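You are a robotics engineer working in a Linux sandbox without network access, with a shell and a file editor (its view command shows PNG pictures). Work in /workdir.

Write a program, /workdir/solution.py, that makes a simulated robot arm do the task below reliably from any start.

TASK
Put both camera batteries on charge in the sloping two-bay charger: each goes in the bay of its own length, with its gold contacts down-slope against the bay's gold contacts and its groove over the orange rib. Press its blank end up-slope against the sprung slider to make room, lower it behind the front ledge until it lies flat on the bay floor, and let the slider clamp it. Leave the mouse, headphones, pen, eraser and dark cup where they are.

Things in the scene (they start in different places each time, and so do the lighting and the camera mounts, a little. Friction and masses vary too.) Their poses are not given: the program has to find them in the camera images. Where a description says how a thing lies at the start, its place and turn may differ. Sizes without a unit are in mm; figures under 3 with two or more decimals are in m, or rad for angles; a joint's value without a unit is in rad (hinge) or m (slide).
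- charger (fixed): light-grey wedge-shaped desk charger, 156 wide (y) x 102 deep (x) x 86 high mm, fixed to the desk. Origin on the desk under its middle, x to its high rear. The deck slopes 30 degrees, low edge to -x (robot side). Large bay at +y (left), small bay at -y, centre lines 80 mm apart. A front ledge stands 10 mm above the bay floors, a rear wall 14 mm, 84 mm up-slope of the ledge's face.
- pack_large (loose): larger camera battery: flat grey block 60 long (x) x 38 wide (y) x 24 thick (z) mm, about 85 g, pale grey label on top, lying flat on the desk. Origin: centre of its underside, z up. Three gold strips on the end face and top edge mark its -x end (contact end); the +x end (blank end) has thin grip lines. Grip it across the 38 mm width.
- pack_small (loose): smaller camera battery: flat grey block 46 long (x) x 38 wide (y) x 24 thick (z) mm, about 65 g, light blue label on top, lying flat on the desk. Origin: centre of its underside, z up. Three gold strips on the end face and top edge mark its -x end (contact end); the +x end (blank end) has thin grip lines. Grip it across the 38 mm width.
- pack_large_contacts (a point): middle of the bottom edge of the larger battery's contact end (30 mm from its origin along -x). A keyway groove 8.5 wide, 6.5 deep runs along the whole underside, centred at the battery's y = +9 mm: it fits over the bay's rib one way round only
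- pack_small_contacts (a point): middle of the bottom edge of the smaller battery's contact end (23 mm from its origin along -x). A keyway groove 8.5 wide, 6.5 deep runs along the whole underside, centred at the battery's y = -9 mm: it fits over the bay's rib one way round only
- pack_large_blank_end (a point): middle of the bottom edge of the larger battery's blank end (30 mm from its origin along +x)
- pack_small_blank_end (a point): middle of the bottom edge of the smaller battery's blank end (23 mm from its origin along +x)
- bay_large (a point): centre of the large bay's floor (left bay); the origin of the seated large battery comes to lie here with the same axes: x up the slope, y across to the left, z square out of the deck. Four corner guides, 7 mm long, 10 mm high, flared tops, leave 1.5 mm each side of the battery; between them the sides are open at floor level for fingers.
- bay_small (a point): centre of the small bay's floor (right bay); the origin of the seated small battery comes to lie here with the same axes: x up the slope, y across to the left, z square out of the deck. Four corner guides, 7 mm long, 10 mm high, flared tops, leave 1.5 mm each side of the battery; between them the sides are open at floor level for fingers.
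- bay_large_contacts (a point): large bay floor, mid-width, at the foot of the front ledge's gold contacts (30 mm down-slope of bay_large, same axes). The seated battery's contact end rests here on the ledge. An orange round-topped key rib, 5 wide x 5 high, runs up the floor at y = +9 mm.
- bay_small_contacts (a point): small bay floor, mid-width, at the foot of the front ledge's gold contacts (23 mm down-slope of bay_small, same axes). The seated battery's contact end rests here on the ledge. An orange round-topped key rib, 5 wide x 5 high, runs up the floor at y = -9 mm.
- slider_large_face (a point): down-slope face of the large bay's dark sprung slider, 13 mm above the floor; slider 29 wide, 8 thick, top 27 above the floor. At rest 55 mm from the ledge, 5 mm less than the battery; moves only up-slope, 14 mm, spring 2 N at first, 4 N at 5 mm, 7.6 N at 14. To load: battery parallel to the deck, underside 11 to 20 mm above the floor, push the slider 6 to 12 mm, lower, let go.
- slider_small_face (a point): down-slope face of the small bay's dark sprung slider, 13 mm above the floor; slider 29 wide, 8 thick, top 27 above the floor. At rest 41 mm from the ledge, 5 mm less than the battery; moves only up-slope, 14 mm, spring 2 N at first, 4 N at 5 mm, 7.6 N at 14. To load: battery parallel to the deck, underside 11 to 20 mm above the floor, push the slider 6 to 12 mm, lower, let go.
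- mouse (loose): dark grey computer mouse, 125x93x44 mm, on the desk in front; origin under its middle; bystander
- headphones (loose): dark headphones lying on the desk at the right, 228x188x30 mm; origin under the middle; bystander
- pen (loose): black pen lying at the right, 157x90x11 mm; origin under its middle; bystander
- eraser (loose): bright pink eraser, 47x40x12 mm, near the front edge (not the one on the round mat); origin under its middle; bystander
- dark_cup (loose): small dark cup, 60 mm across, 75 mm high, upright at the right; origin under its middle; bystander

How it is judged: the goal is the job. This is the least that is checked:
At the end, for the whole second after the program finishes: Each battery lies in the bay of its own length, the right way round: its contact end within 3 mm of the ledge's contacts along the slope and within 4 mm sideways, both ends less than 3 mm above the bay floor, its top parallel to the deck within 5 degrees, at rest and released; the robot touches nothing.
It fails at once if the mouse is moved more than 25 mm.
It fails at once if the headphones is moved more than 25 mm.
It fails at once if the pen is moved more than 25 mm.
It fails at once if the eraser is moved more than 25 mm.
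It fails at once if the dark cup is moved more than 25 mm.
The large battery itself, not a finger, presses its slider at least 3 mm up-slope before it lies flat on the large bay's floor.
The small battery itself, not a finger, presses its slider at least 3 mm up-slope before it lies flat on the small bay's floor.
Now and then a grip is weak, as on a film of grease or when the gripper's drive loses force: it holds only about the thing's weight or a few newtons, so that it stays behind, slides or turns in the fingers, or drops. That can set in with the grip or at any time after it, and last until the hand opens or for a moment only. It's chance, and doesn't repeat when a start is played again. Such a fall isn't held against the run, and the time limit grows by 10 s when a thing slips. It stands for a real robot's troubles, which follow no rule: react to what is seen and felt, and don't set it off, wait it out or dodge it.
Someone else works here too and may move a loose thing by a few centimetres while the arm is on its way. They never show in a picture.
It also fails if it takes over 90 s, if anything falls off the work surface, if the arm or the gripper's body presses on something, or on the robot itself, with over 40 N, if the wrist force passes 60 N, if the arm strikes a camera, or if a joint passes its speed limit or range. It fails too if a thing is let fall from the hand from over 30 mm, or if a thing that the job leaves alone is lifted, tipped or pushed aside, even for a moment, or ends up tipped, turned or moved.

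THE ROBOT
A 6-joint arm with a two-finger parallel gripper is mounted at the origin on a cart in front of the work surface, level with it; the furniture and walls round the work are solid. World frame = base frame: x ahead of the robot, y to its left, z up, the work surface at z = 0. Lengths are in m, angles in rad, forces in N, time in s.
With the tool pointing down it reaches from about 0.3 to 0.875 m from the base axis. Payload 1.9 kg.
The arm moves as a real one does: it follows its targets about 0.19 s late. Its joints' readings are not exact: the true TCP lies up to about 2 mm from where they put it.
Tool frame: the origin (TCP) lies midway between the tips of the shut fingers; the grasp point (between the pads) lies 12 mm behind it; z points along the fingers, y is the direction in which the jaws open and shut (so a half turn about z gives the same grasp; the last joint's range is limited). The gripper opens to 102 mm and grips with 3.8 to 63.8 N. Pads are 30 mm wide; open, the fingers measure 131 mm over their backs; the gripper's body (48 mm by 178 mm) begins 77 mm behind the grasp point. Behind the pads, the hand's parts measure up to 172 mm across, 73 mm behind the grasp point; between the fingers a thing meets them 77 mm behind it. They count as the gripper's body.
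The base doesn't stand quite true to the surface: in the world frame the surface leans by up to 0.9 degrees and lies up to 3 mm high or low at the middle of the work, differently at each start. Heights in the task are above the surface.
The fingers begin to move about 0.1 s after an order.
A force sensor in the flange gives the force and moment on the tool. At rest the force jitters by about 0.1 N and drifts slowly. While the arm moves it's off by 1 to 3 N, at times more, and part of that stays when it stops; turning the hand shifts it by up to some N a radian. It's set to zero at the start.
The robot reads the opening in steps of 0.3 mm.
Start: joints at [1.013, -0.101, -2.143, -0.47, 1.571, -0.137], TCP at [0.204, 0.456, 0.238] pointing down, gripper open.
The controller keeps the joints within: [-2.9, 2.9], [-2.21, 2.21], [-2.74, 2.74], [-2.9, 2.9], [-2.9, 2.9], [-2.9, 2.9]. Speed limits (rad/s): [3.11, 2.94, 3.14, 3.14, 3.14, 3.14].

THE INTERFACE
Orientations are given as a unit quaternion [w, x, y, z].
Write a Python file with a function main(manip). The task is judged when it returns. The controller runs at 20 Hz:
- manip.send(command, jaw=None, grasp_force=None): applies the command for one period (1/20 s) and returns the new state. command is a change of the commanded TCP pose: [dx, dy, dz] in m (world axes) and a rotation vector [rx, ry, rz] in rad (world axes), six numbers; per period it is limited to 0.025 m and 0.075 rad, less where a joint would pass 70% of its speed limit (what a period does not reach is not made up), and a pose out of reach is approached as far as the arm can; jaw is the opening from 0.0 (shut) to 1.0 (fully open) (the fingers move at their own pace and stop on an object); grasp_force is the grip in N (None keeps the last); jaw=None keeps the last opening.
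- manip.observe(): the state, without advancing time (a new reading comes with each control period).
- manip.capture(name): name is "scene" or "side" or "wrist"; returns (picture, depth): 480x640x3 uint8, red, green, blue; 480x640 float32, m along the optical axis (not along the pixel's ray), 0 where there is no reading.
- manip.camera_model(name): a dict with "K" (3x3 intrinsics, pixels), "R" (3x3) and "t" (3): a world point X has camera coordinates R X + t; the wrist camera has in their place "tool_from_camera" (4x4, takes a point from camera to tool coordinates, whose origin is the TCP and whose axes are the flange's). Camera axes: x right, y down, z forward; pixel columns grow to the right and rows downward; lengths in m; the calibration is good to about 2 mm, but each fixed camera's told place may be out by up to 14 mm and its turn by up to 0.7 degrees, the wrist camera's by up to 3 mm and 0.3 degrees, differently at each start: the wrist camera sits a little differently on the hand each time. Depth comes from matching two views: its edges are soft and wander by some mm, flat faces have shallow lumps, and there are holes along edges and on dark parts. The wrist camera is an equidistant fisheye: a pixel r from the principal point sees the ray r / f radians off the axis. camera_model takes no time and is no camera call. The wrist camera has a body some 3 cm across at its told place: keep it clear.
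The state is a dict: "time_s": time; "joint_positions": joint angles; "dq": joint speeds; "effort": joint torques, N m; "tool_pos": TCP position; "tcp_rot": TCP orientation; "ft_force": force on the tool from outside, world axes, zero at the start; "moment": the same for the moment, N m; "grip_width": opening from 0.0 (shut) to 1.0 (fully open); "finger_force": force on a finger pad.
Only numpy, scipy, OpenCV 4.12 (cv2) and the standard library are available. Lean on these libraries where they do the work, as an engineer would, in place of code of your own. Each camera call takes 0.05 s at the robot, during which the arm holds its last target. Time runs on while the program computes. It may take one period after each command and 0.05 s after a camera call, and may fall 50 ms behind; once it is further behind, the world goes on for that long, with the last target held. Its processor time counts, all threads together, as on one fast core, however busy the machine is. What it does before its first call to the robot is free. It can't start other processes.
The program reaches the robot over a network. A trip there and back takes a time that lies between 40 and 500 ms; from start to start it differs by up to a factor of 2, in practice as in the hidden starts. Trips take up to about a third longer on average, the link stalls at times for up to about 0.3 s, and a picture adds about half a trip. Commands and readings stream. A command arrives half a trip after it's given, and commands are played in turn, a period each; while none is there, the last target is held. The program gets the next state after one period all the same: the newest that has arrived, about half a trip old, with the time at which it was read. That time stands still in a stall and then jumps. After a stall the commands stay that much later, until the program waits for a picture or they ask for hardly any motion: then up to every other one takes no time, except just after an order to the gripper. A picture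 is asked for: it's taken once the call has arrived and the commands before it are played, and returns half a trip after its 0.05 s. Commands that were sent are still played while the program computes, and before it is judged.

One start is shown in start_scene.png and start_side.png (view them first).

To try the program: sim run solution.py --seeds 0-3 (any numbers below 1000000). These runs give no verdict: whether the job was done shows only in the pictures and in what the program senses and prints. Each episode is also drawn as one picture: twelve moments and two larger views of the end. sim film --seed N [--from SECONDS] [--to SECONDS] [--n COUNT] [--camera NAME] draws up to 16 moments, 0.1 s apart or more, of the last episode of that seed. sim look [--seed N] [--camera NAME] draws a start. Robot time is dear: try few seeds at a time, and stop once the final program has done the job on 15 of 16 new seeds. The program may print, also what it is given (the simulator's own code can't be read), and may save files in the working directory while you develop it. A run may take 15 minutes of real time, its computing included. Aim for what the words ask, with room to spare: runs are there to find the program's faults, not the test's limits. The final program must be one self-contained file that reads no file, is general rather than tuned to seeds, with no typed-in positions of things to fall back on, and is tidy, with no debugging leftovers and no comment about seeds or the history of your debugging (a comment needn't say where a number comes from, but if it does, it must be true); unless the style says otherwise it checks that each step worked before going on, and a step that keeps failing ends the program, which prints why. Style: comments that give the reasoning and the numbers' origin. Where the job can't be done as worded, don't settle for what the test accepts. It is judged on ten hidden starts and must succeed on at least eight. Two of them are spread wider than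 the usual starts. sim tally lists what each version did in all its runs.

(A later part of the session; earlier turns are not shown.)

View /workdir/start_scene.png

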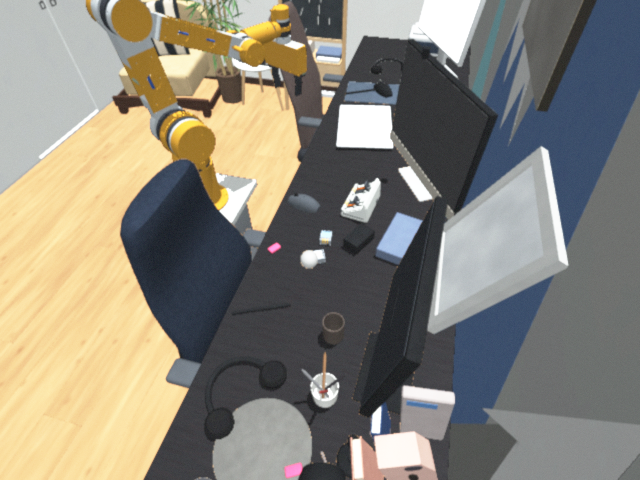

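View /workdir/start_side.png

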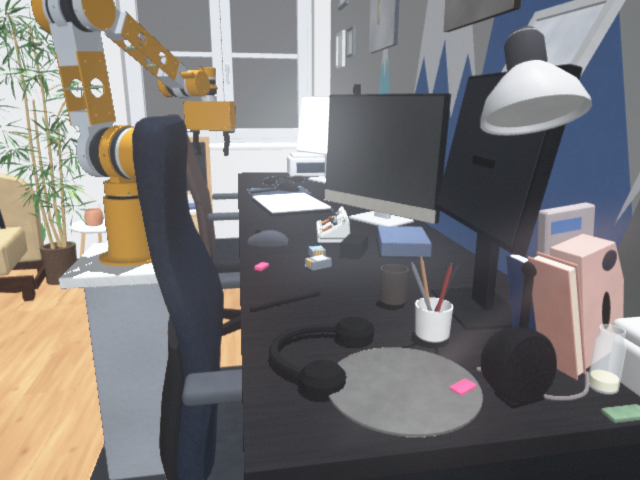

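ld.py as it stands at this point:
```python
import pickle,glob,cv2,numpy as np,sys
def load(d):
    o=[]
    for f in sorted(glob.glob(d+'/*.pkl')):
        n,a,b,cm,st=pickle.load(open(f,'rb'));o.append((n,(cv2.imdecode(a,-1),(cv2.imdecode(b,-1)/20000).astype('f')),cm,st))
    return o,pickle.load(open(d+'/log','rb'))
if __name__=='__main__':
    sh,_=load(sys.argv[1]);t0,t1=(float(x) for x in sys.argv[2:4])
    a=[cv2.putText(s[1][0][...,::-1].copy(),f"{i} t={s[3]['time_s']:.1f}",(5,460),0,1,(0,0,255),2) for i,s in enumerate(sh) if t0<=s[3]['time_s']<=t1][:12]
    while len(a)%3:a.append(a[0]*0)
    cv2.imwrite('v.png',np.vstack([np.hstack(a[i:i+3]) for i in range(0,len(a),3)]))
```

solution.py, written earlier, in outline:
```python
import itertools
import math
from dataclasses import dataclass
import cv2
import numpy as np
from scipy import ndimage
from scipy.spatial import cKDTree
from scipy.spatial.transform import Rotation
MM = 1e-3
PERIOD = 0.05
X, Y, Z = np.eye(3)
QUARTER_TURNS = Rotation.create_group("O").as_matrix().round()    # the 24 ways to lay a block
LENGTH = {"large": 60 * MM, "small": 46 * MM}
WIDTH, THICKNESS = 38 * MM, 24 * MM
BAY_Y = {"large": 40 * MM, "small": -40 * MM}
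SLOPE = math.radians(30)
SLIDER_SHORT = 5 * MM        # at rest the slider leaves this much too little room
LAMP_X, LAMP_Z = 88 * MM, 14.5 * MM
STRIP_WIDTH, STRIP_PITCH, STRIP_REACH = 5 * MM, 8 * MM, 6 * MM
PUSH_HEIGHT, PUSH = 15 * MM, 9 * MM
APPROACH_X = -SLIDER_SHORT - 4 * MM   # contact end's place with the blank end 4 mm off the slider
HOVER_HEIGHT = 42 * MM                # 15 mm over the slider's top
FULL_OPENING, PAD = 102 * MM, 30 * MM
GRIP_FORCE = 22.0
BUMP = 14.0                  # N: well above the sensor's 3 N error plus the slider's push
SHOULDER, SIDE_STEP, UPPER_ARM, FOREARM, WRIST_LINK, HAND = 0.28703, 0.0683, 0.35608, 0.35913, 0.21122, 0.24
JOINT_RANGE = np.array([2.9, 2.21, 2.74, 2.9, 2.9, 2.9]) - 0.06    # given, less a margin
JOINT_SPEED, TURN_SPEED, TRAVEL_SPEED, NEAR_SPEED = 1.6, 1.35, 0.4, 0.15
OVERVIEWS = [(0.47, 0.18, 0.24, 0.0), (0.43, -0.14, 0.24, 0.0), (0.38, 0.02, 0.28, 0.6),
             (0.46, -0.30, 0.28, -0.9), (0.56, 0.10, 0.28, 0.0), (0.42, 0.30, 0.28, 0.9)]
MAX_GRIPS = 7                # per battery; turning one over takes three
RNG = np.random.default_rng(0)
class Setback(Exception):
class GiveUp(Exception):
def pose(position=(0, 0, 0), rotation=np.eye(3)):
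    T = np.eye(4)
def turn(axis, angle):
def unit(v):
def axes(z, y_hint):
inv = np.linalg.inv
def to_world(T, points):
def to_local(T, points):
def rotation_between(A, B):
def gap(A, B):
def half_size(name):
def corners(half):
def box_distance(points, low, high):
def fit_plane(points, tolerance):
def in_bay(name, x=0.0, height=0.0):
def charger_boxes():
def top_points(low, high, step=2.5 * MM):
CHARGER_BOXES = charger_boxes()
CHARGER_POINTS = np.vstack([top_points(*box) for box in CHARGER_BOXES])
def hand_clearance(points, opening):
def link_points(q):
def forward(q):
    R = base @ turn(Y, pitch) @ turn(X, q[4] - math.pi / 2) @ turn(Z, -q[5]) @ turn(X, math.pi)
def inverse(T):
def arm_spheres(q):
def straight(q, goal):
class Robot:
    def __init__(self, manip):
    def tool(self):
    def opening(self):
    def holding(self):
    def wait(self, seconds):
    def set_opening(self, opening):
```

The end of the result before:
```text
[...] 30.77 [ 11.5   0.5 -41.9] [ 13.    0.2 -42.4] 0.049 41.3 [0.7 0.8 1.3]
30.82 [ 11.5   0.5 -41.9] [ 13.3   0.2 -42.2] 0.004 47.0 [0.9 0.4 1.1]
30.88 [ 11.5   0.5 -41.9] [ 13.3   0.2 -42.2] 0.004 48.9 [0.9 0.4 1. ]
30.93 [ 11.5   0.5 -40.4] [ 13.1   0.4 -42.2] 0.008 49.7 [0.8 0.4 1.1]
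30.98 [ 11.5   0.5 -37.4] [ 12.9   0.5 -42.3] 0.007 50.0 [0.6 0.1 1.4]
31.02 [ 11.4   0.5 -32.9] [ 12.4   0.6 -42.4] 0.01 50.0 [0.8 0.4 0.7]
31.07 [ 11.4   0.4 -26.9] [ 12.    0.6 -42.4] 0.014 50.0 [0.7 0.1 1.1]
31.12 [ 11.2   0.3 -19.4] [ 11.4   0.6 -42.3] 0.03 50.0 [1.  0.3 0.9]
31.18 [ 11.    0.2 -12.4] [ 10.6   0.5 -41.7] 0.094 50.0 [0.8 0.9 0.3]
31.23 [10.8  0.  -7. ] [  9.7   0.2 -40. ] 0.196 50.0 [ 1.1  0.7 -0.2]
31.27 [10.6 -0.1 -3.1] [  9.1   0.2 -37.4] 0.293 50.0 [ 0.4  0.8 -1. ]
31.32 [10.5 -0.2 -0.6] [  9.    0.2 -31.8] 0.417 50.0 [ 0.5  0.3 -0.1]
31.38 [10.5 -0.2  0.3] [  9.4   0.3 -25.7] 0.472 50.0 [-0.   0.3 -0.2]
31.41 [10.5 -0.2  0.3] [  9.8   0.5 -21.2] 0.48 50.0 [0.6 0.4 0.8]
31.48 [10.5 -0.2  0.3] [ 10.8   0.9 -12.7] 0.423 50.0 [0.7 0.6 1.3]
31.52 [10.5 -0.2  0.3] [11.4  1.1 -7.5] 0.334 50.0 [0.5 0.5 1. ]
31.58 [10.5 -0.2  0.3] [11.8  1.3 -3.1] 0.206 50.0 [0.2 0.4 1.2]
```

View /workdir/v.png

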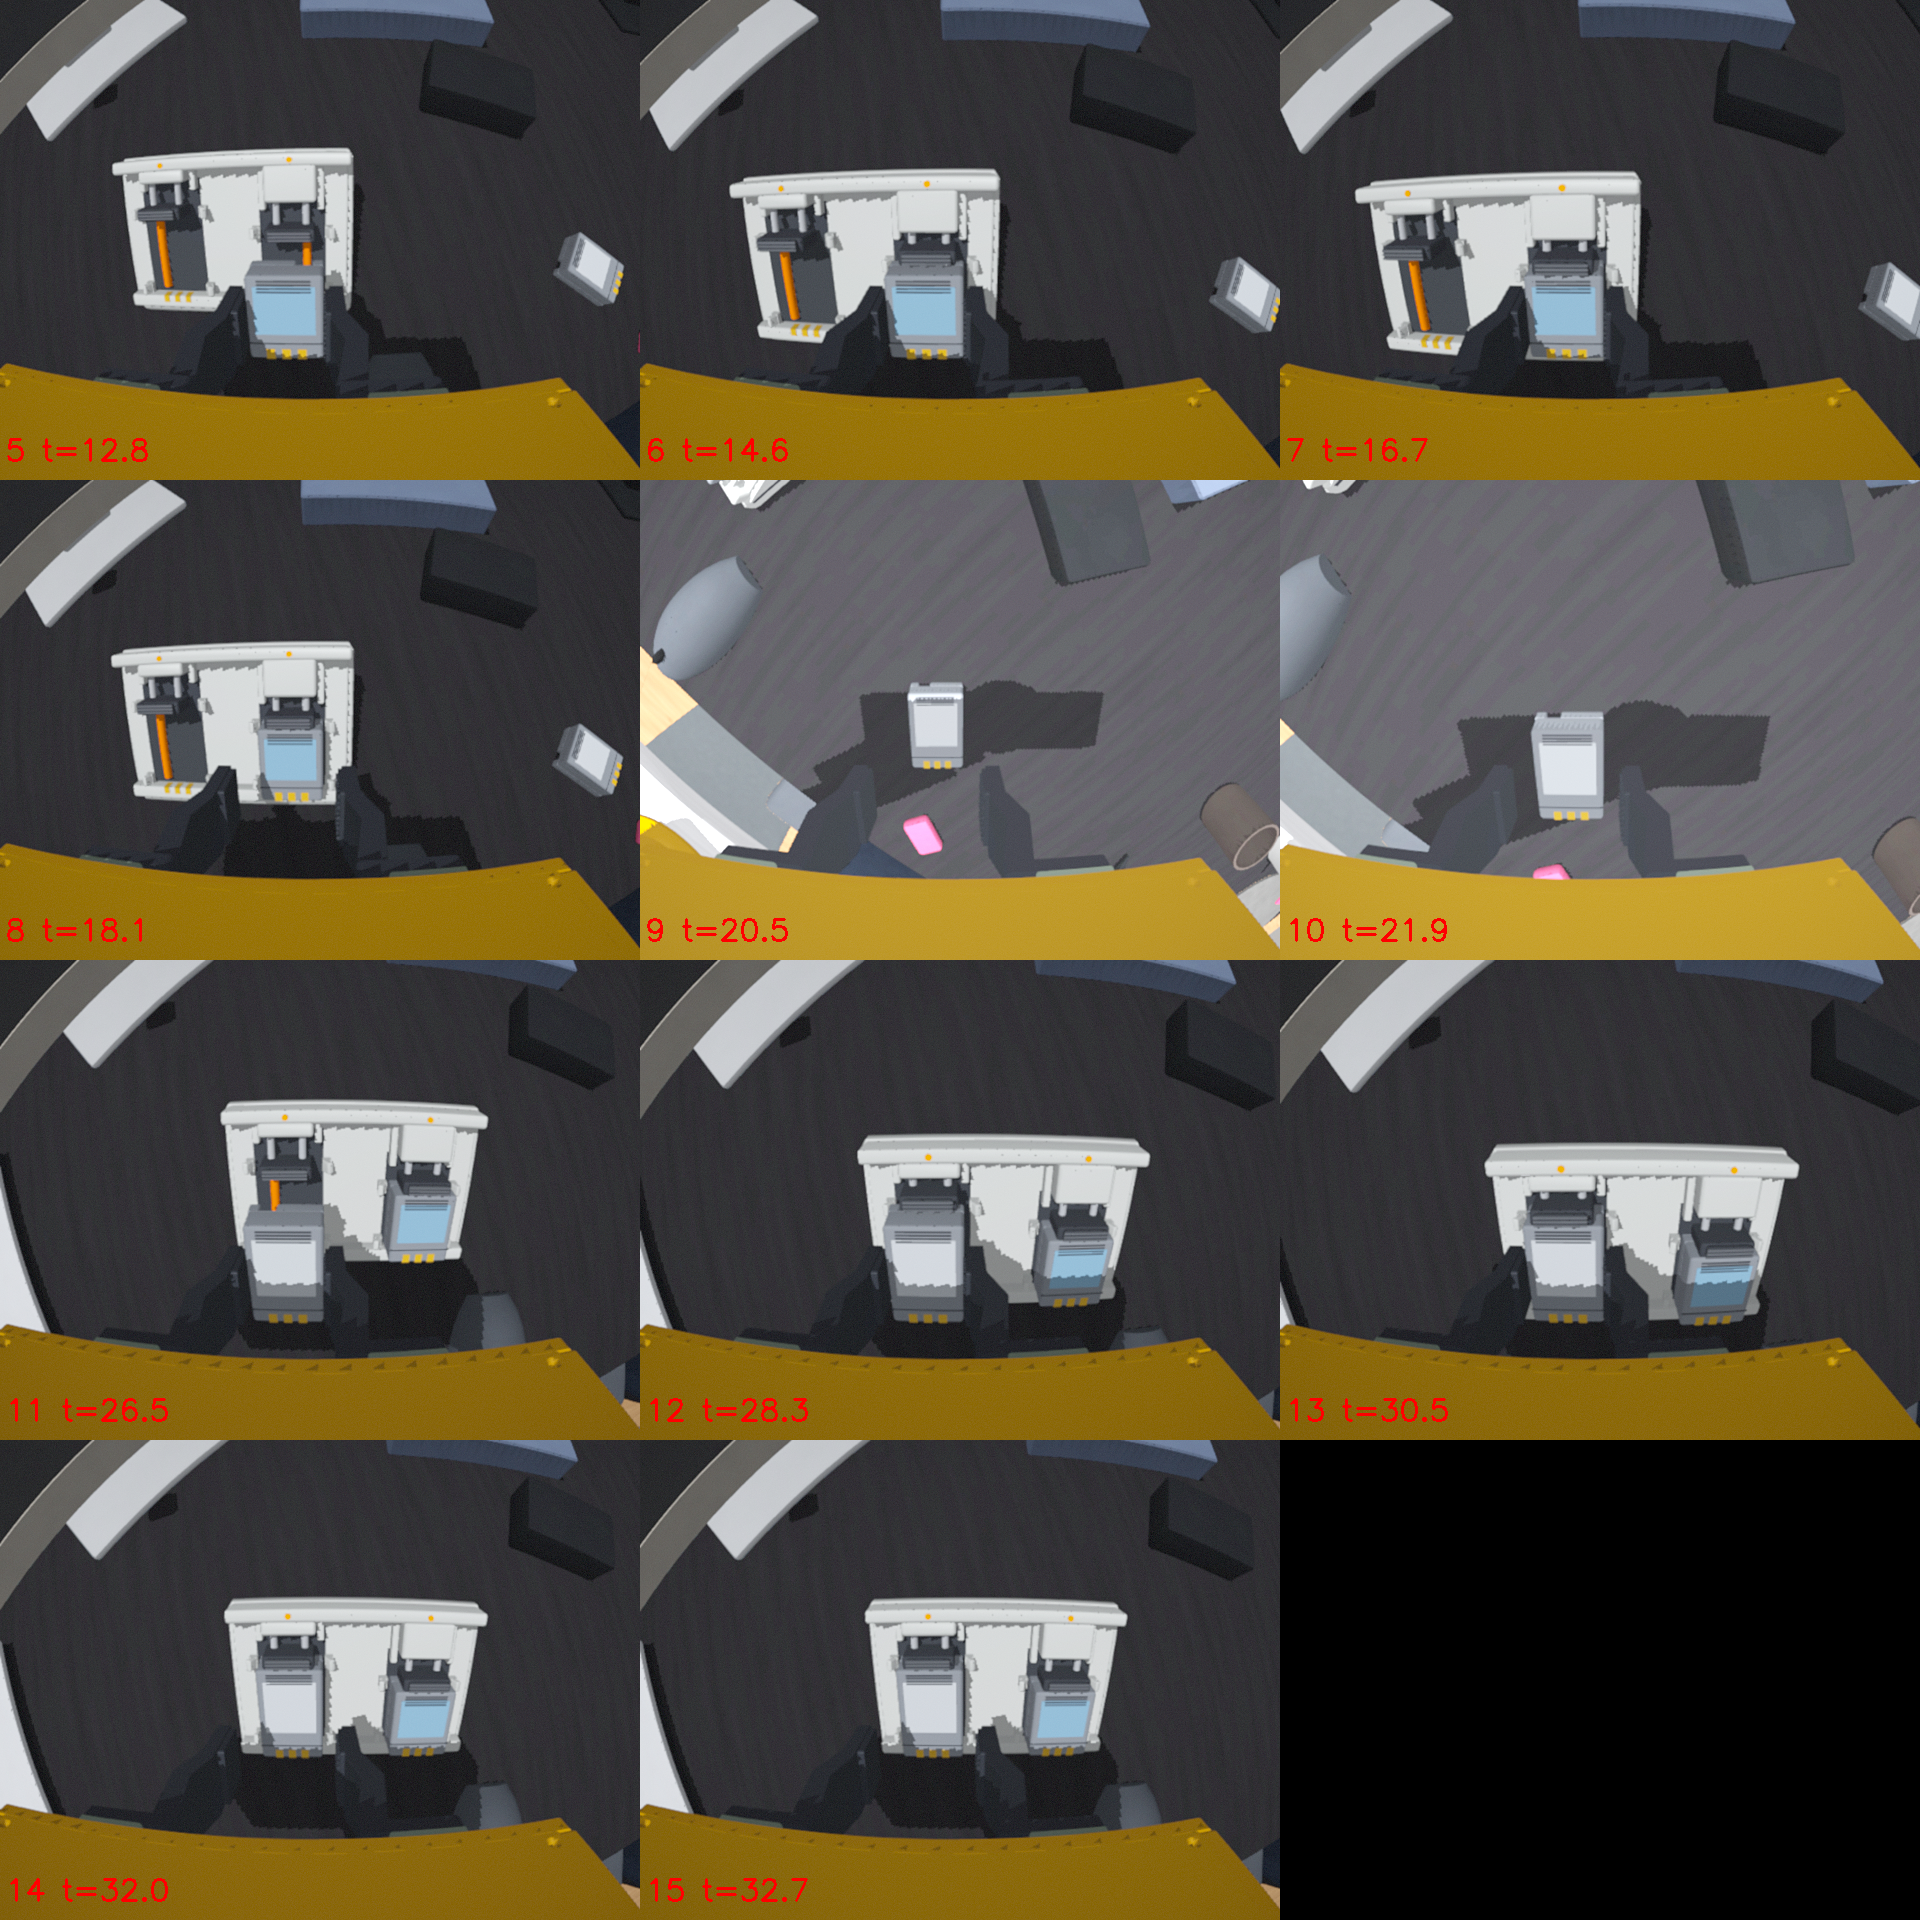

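```bash
cd /workdir; cat > rp.py <<'E'
from ld import *
from solution import *
import solution,time
np.set_printoptions(precision=3,suppress=True,linewidth=200)
class M:
    def __init__(s,sh): s.sh=sh
    def observe(s): return s.sh[0][3]
    def camera_model(s,n): return [x[2] for x in s.sh if x[0]==n][0]
def build(d,upto=2):
    sh,log=load(d);j=Job(M(sh));j.camera.calibrate(sh[1][1][1],.102)
    j.views={i:View(j.camera,*s[1],s[3]) for i,s in enumerate(sh) if i and i<=upto}
    v=j.views[1];j.world=Surroundings(fit_desk(v.points[v.solid]))
    j.take_stock(v);j.take_stock(j.views[2]);j.world.add_furniture(sh[0][1][1],sh[0][2],sh[0][3]['joint_positions'])
    j.sh=sh;j.log=log
    return j
E
python3 -c "
from rp import *
j=build('d/r_256004_1698')
T=j.batteries['large'];print(T)
for g in j.grasps['large',0]:
  if abs(g.tool[0,3])<.005 and abs(g.tool[1,1])>.5 and g.cost<3.2:
    t=T@g.tool;a=backed_off(t,g.back_off);print(g.tool[:3,3],g.tool[:3,2],g.tool[1,1],g.fits_bay,[round(j.arm_room(x),3) for x in (t,a,raised(a,.135))])
p=j.world.furniture.data
A=np.zeros((800,1000,3),'uint8')
for x in p[np.argsort(p[:,2])]: cv2.circle(A,(int(500-x[1]*600),int(700-x[0]*600)),2,(0,int(x[2]*300),255),-1)
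h=cv2.applyColorMap(np.clip(np.nan_to_num(j.world.heights,nan=-.02)*2000+40,0,255).astype('uint8'),cv2.COLORMAP_TURBO)[::-1,::-1]
cv2.imwrite('v.png',np.vstack([A,cv2.resize(h,(1000,524),interpolation=0)]))
"
```

View /workdir/v.png

```text
[[-0.947  0.322  0.012  0.411]
 [-0.322 -0.947  0.007 -0.301]
 [ 0.013  0.003  1.     0.015]
 [ 0.     0.     0.     1.   ]]
[-0.     0.    -0.006] [ 0.  0. -1.] 1.0 False [np.float64(-0.01), np.float64(-0.012), np.float64(-0.007)]
[ 0.     0.    -0.006] [ 0.  0. -1.] -1.0 True [np.float64(-0.01), np.float64(-0.012), np.float64(-0.007)]
[0.    0.    0.001] [ 0.  0. -1.] 1.0 False [np.float64(-0.01), np.float64(-0.012), np.float64(-0.007)]
[0.    0.    0.001] [ 0.  0. -1.] -1.0 True [np.float64(-0.01), np.float64(-0.012), np.float64(-0.007)]
[ 0.004 -0.    -0.006] [ 0.  0. -1.] 1.0 False [np.float64(-0.012), np.float64(-0.014), np.float64(-0.007)]
[-0.004  0.    -0.006] [ 0.  0. -1.] 1.0 False [np.float64(-0.008), np.float64(-0.011), np.float64(-0.004)]
[-0.004 -0.    -0.006] [ 0.  0. -1.] -1.0 True [np.float64(-0.008), np.float64(-0.011), np.float64(-0.004)]
[ 0.004  0.    -0.006] [ 0.  0. -1.] -1.0 False [np.float64(-0.012), np.float64(-0.014), np.float64(-0.007)]
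[0.004 0.    0.001] [ 0.  0. -1.] 1.0 False [np.float64(-0.012), np.float64(-0.014), np.float64(-0.007)]
[-0.004  0.     0.001] [ 0.  0. -1.] 1.0 False [np.float64(-0.009), np.float64(-0.011), np.float64(-0.004)]
[-0.004  0.     0.001] [ 0.  0. -1.] -1.0 True [np.float64(-0.009), np.float64(-0.011), np.float64(-0.004)]
[0.004 0.    0.001] [ 0.  0. -1.] -1.0 True [np.float64(-0.012), np.float64(-0.014), np.float64(-0.007)]
[ 0.004 -0.    -0.003] [ 0.174  0.    -0.985] 1.0 False [np.float64(-0.003), np.float64(-0.002), np.float64(-0.003)]
[-0.004 -0.    -0.003] [-0.174  0.    -0.985] -1.0 True [np.float64(-0.03), np.float64(-0.033), np.float64(-0.019)]
[-0.004  0.    -0.003] [-0.174  0.    -0.985] 1.0 False [np.float64(-0.03), np.float64(-0.033), np.float64(-0.019)]
[ 0.004  0.    -0.003] [ 0.174  0.    -0.985] -1.0 False [np.float64(-0.003), np.float64(-0.002), np.float64(-0.003)]
[-0.     0.    -0.003] [ 0.174  0.    -0.985] 1.0 False [np.float64(0.0), np.float64(-0.001), np.float64(-0.001)]
[-0.     0.    -0.003] [-0.174  0.    -0.985] 1.0 False [np.float64(-0.033), np.float64(-0.035), np.float64(-0.019)]
[ 0.     0.    -0.003] [-0.174  0.    -0.985] -1.0 True [np.float64(-0.033), np.float64(-0.035), np.float64(-0.019)]
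[ 0.     0.    -0.003] [ 0.174  0.    -0.985] -1.0 True [np.float64(0.0), np.float64(-0.001), np.float64(-0.001)]
[-0.004  0.     0.004] [-0.174  0.    -0.985] 1.0 False [np.float64(-0.03), np.float64(-0.032), np.float64(-0.02)]
[0.004 0.    0.004] [ 0.174  0.    -0.985] -1.0 True [np.float64(-0.004), np.float64(-0.003), np.float64(-0.004)]
[0.004 0.    0.004] [ 0.174  0.    -0.985] 1.0 False [np.float64(-0.004), np.float64(-0.003), np.float64(-0.004)]
[-0.004  0.     0.004] [-0.174  0.    -0.985] -1.0 True [np.float64(-0.03), np.float64(-0.032), np.float64(-0.02)]
[0.    0.    0.004] [ 0.174  0.    -0.985] 1.0 False [np.float64(-0.001), np.float64(-0.001), np.float64(-0.002)]
[0.    0.    0.004] [-0.174  0.    -0.985] -1.0 True [np.float64(-0.032), np.float64(-0.034), np.float64(-0.019)]
[0.    0.    0.004] [-0.174  0.    -0.985] 1.0 False [np.float64(-0.032), np.float64(-0.034), np.float64(-0.019)]
[0.    0.    0.004] [ 0.174  0.    -0.985] -1.0 True [np.float64(-0.001), np.float64(-0.001), np.float64(-0.002)]
[ 0.004 -0.    -0.001] [ 0.342  0.    -0.94 ] 1.0 False [np.float64(0.03), np.float64(0.034), np.float64(0.037)]
[-0.004 -0.    -0.001] [-0.342  0.    -0.94 ] -1.0 True [np.float64(-0.031), np.float64(-0.024), np.float64(-0.007)]
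[-0.004  0.    -0.001] [-0.342  0.    -0.94 ] 1.0 False [np.float64(-0.031), np.float64(-0.024), np.float64(-0.007)]
[ 0.004  0.    -0.001] [ 0.342  0.    -0.94 ] -1.0 True [np.float64(0.03), np.float64(0.034), np.float64(0.037)]
[-0.004  0.    -0.003] [ 0.174  0.    -0.985] 1.0 False [np.float64(0.003), np.float64(0.002), np.float64(0.002)]
[ 0.004  0.    -0.003] [-0.174  0.    -0.985] -1.0 False [np.float64(-0.035), np.float64(-0.037), np.float64(-0.017)]
[ 0.004 -0.    -0.003] [-0.174  0.    -0.985] 1.0 False [np.float64(-0.035), np.float64(-0.037), np.float64(-0.017)]
[-0.004 -0.    -0.003] [ 0.174  0.    -0.985] -1.0 True [np.float64(0.003), np.float64(0.002), np.float64(0.002)]
[0.004 0.    0.004] [-0.174  0.    -0.985] 1.0 False [np.float64(-0.035), np.float64(-0.037), np.float64(-0.018)]
[-0.004  0.     0.004] [ 0.174  0.    -0.985] -1.0 True [np.float64(0.003), np.float64(0.001), np.float64(0.001)]
[-0.004  0.     0.004] [ 0.174  0.    -0.985] 1.0 False [np.float64(0.003), np.float64(0.001), np.float64(0.001)]
[0.004 0.    0.004] [-0.174  0.    -0.985] -1.0 True [np.float64(-0.035), np.float64(-0.037), np.float64(-0.018)]
[-0.     0.    -0.001] [ 0.342  0.    -0.94 ] 1.0 False [np.float64(0.032), np.float64(0.037), np.float64(0.04)]
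[-0.     0.    -0.001] [-0.342  0.    -0.94 ] 1.0 False [np.float64(-0.028), np.float64(-0.022), np.float64(-0.004)]
[ 0.     0.    -0.001] [-0.342  0.    -0.94 ] -1.0 True [np.float64(-0.028), np.float64(-0.022), np.float64(-0.004)]
[ 0.     0.    -0.001] [ 0.342  0.    -0.94 ] -1.0 True [np.float64(0.032), np.float64(0.037), np.float64(0.04)]
[0.004 0.    0.001] [ 0.5    0.    -0.866] 1.0 False [np.float64(0.055), np.float64(0.071), np.float64(0.086)]
[-0.004  0.     0.001] [-0.5    0.    -0.866] 1.0 False [np.float64(-0.009), np.float64(-0.01), np.float64(-0.019)]
[-0.004  0.     0.001] [-0.5    0.    -0.866] -1.0 True [np.float64(-0.009), np.float64(-0.01), np.float64(-0.019)]
[0.004 0.    0.001] [ 0.5    0.    -0.866] -1.0 True [np.float64(0.055), np.float64(0.071), np.float64(0.086)]
[ 0.004 -0.    -0.001] [-0.342  0.    -0.94 ] 1.0 False [np.float64(-0.025), np.float64(-0.019), np.float64(-0.002)]
[-0.004 -0.    -0.001] [ 0.342  0.    -0.94 ] -1.0 True [np.float64(0.034), np.float64(0.04), np.float64(0.044)]
[-0.004  0.    -0.001] [ 0.342  0.    -0.94 ] 1.0 False [np.float64(0.034), np.float64(0.04), np.float64(0.044)]
[ 0.004  0.    -0.001] [-0.342  0.    -0.94 ] -1.0 False [np.float64(-0.025), np.float64(-0.019), np.float64(-0.002)]
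```

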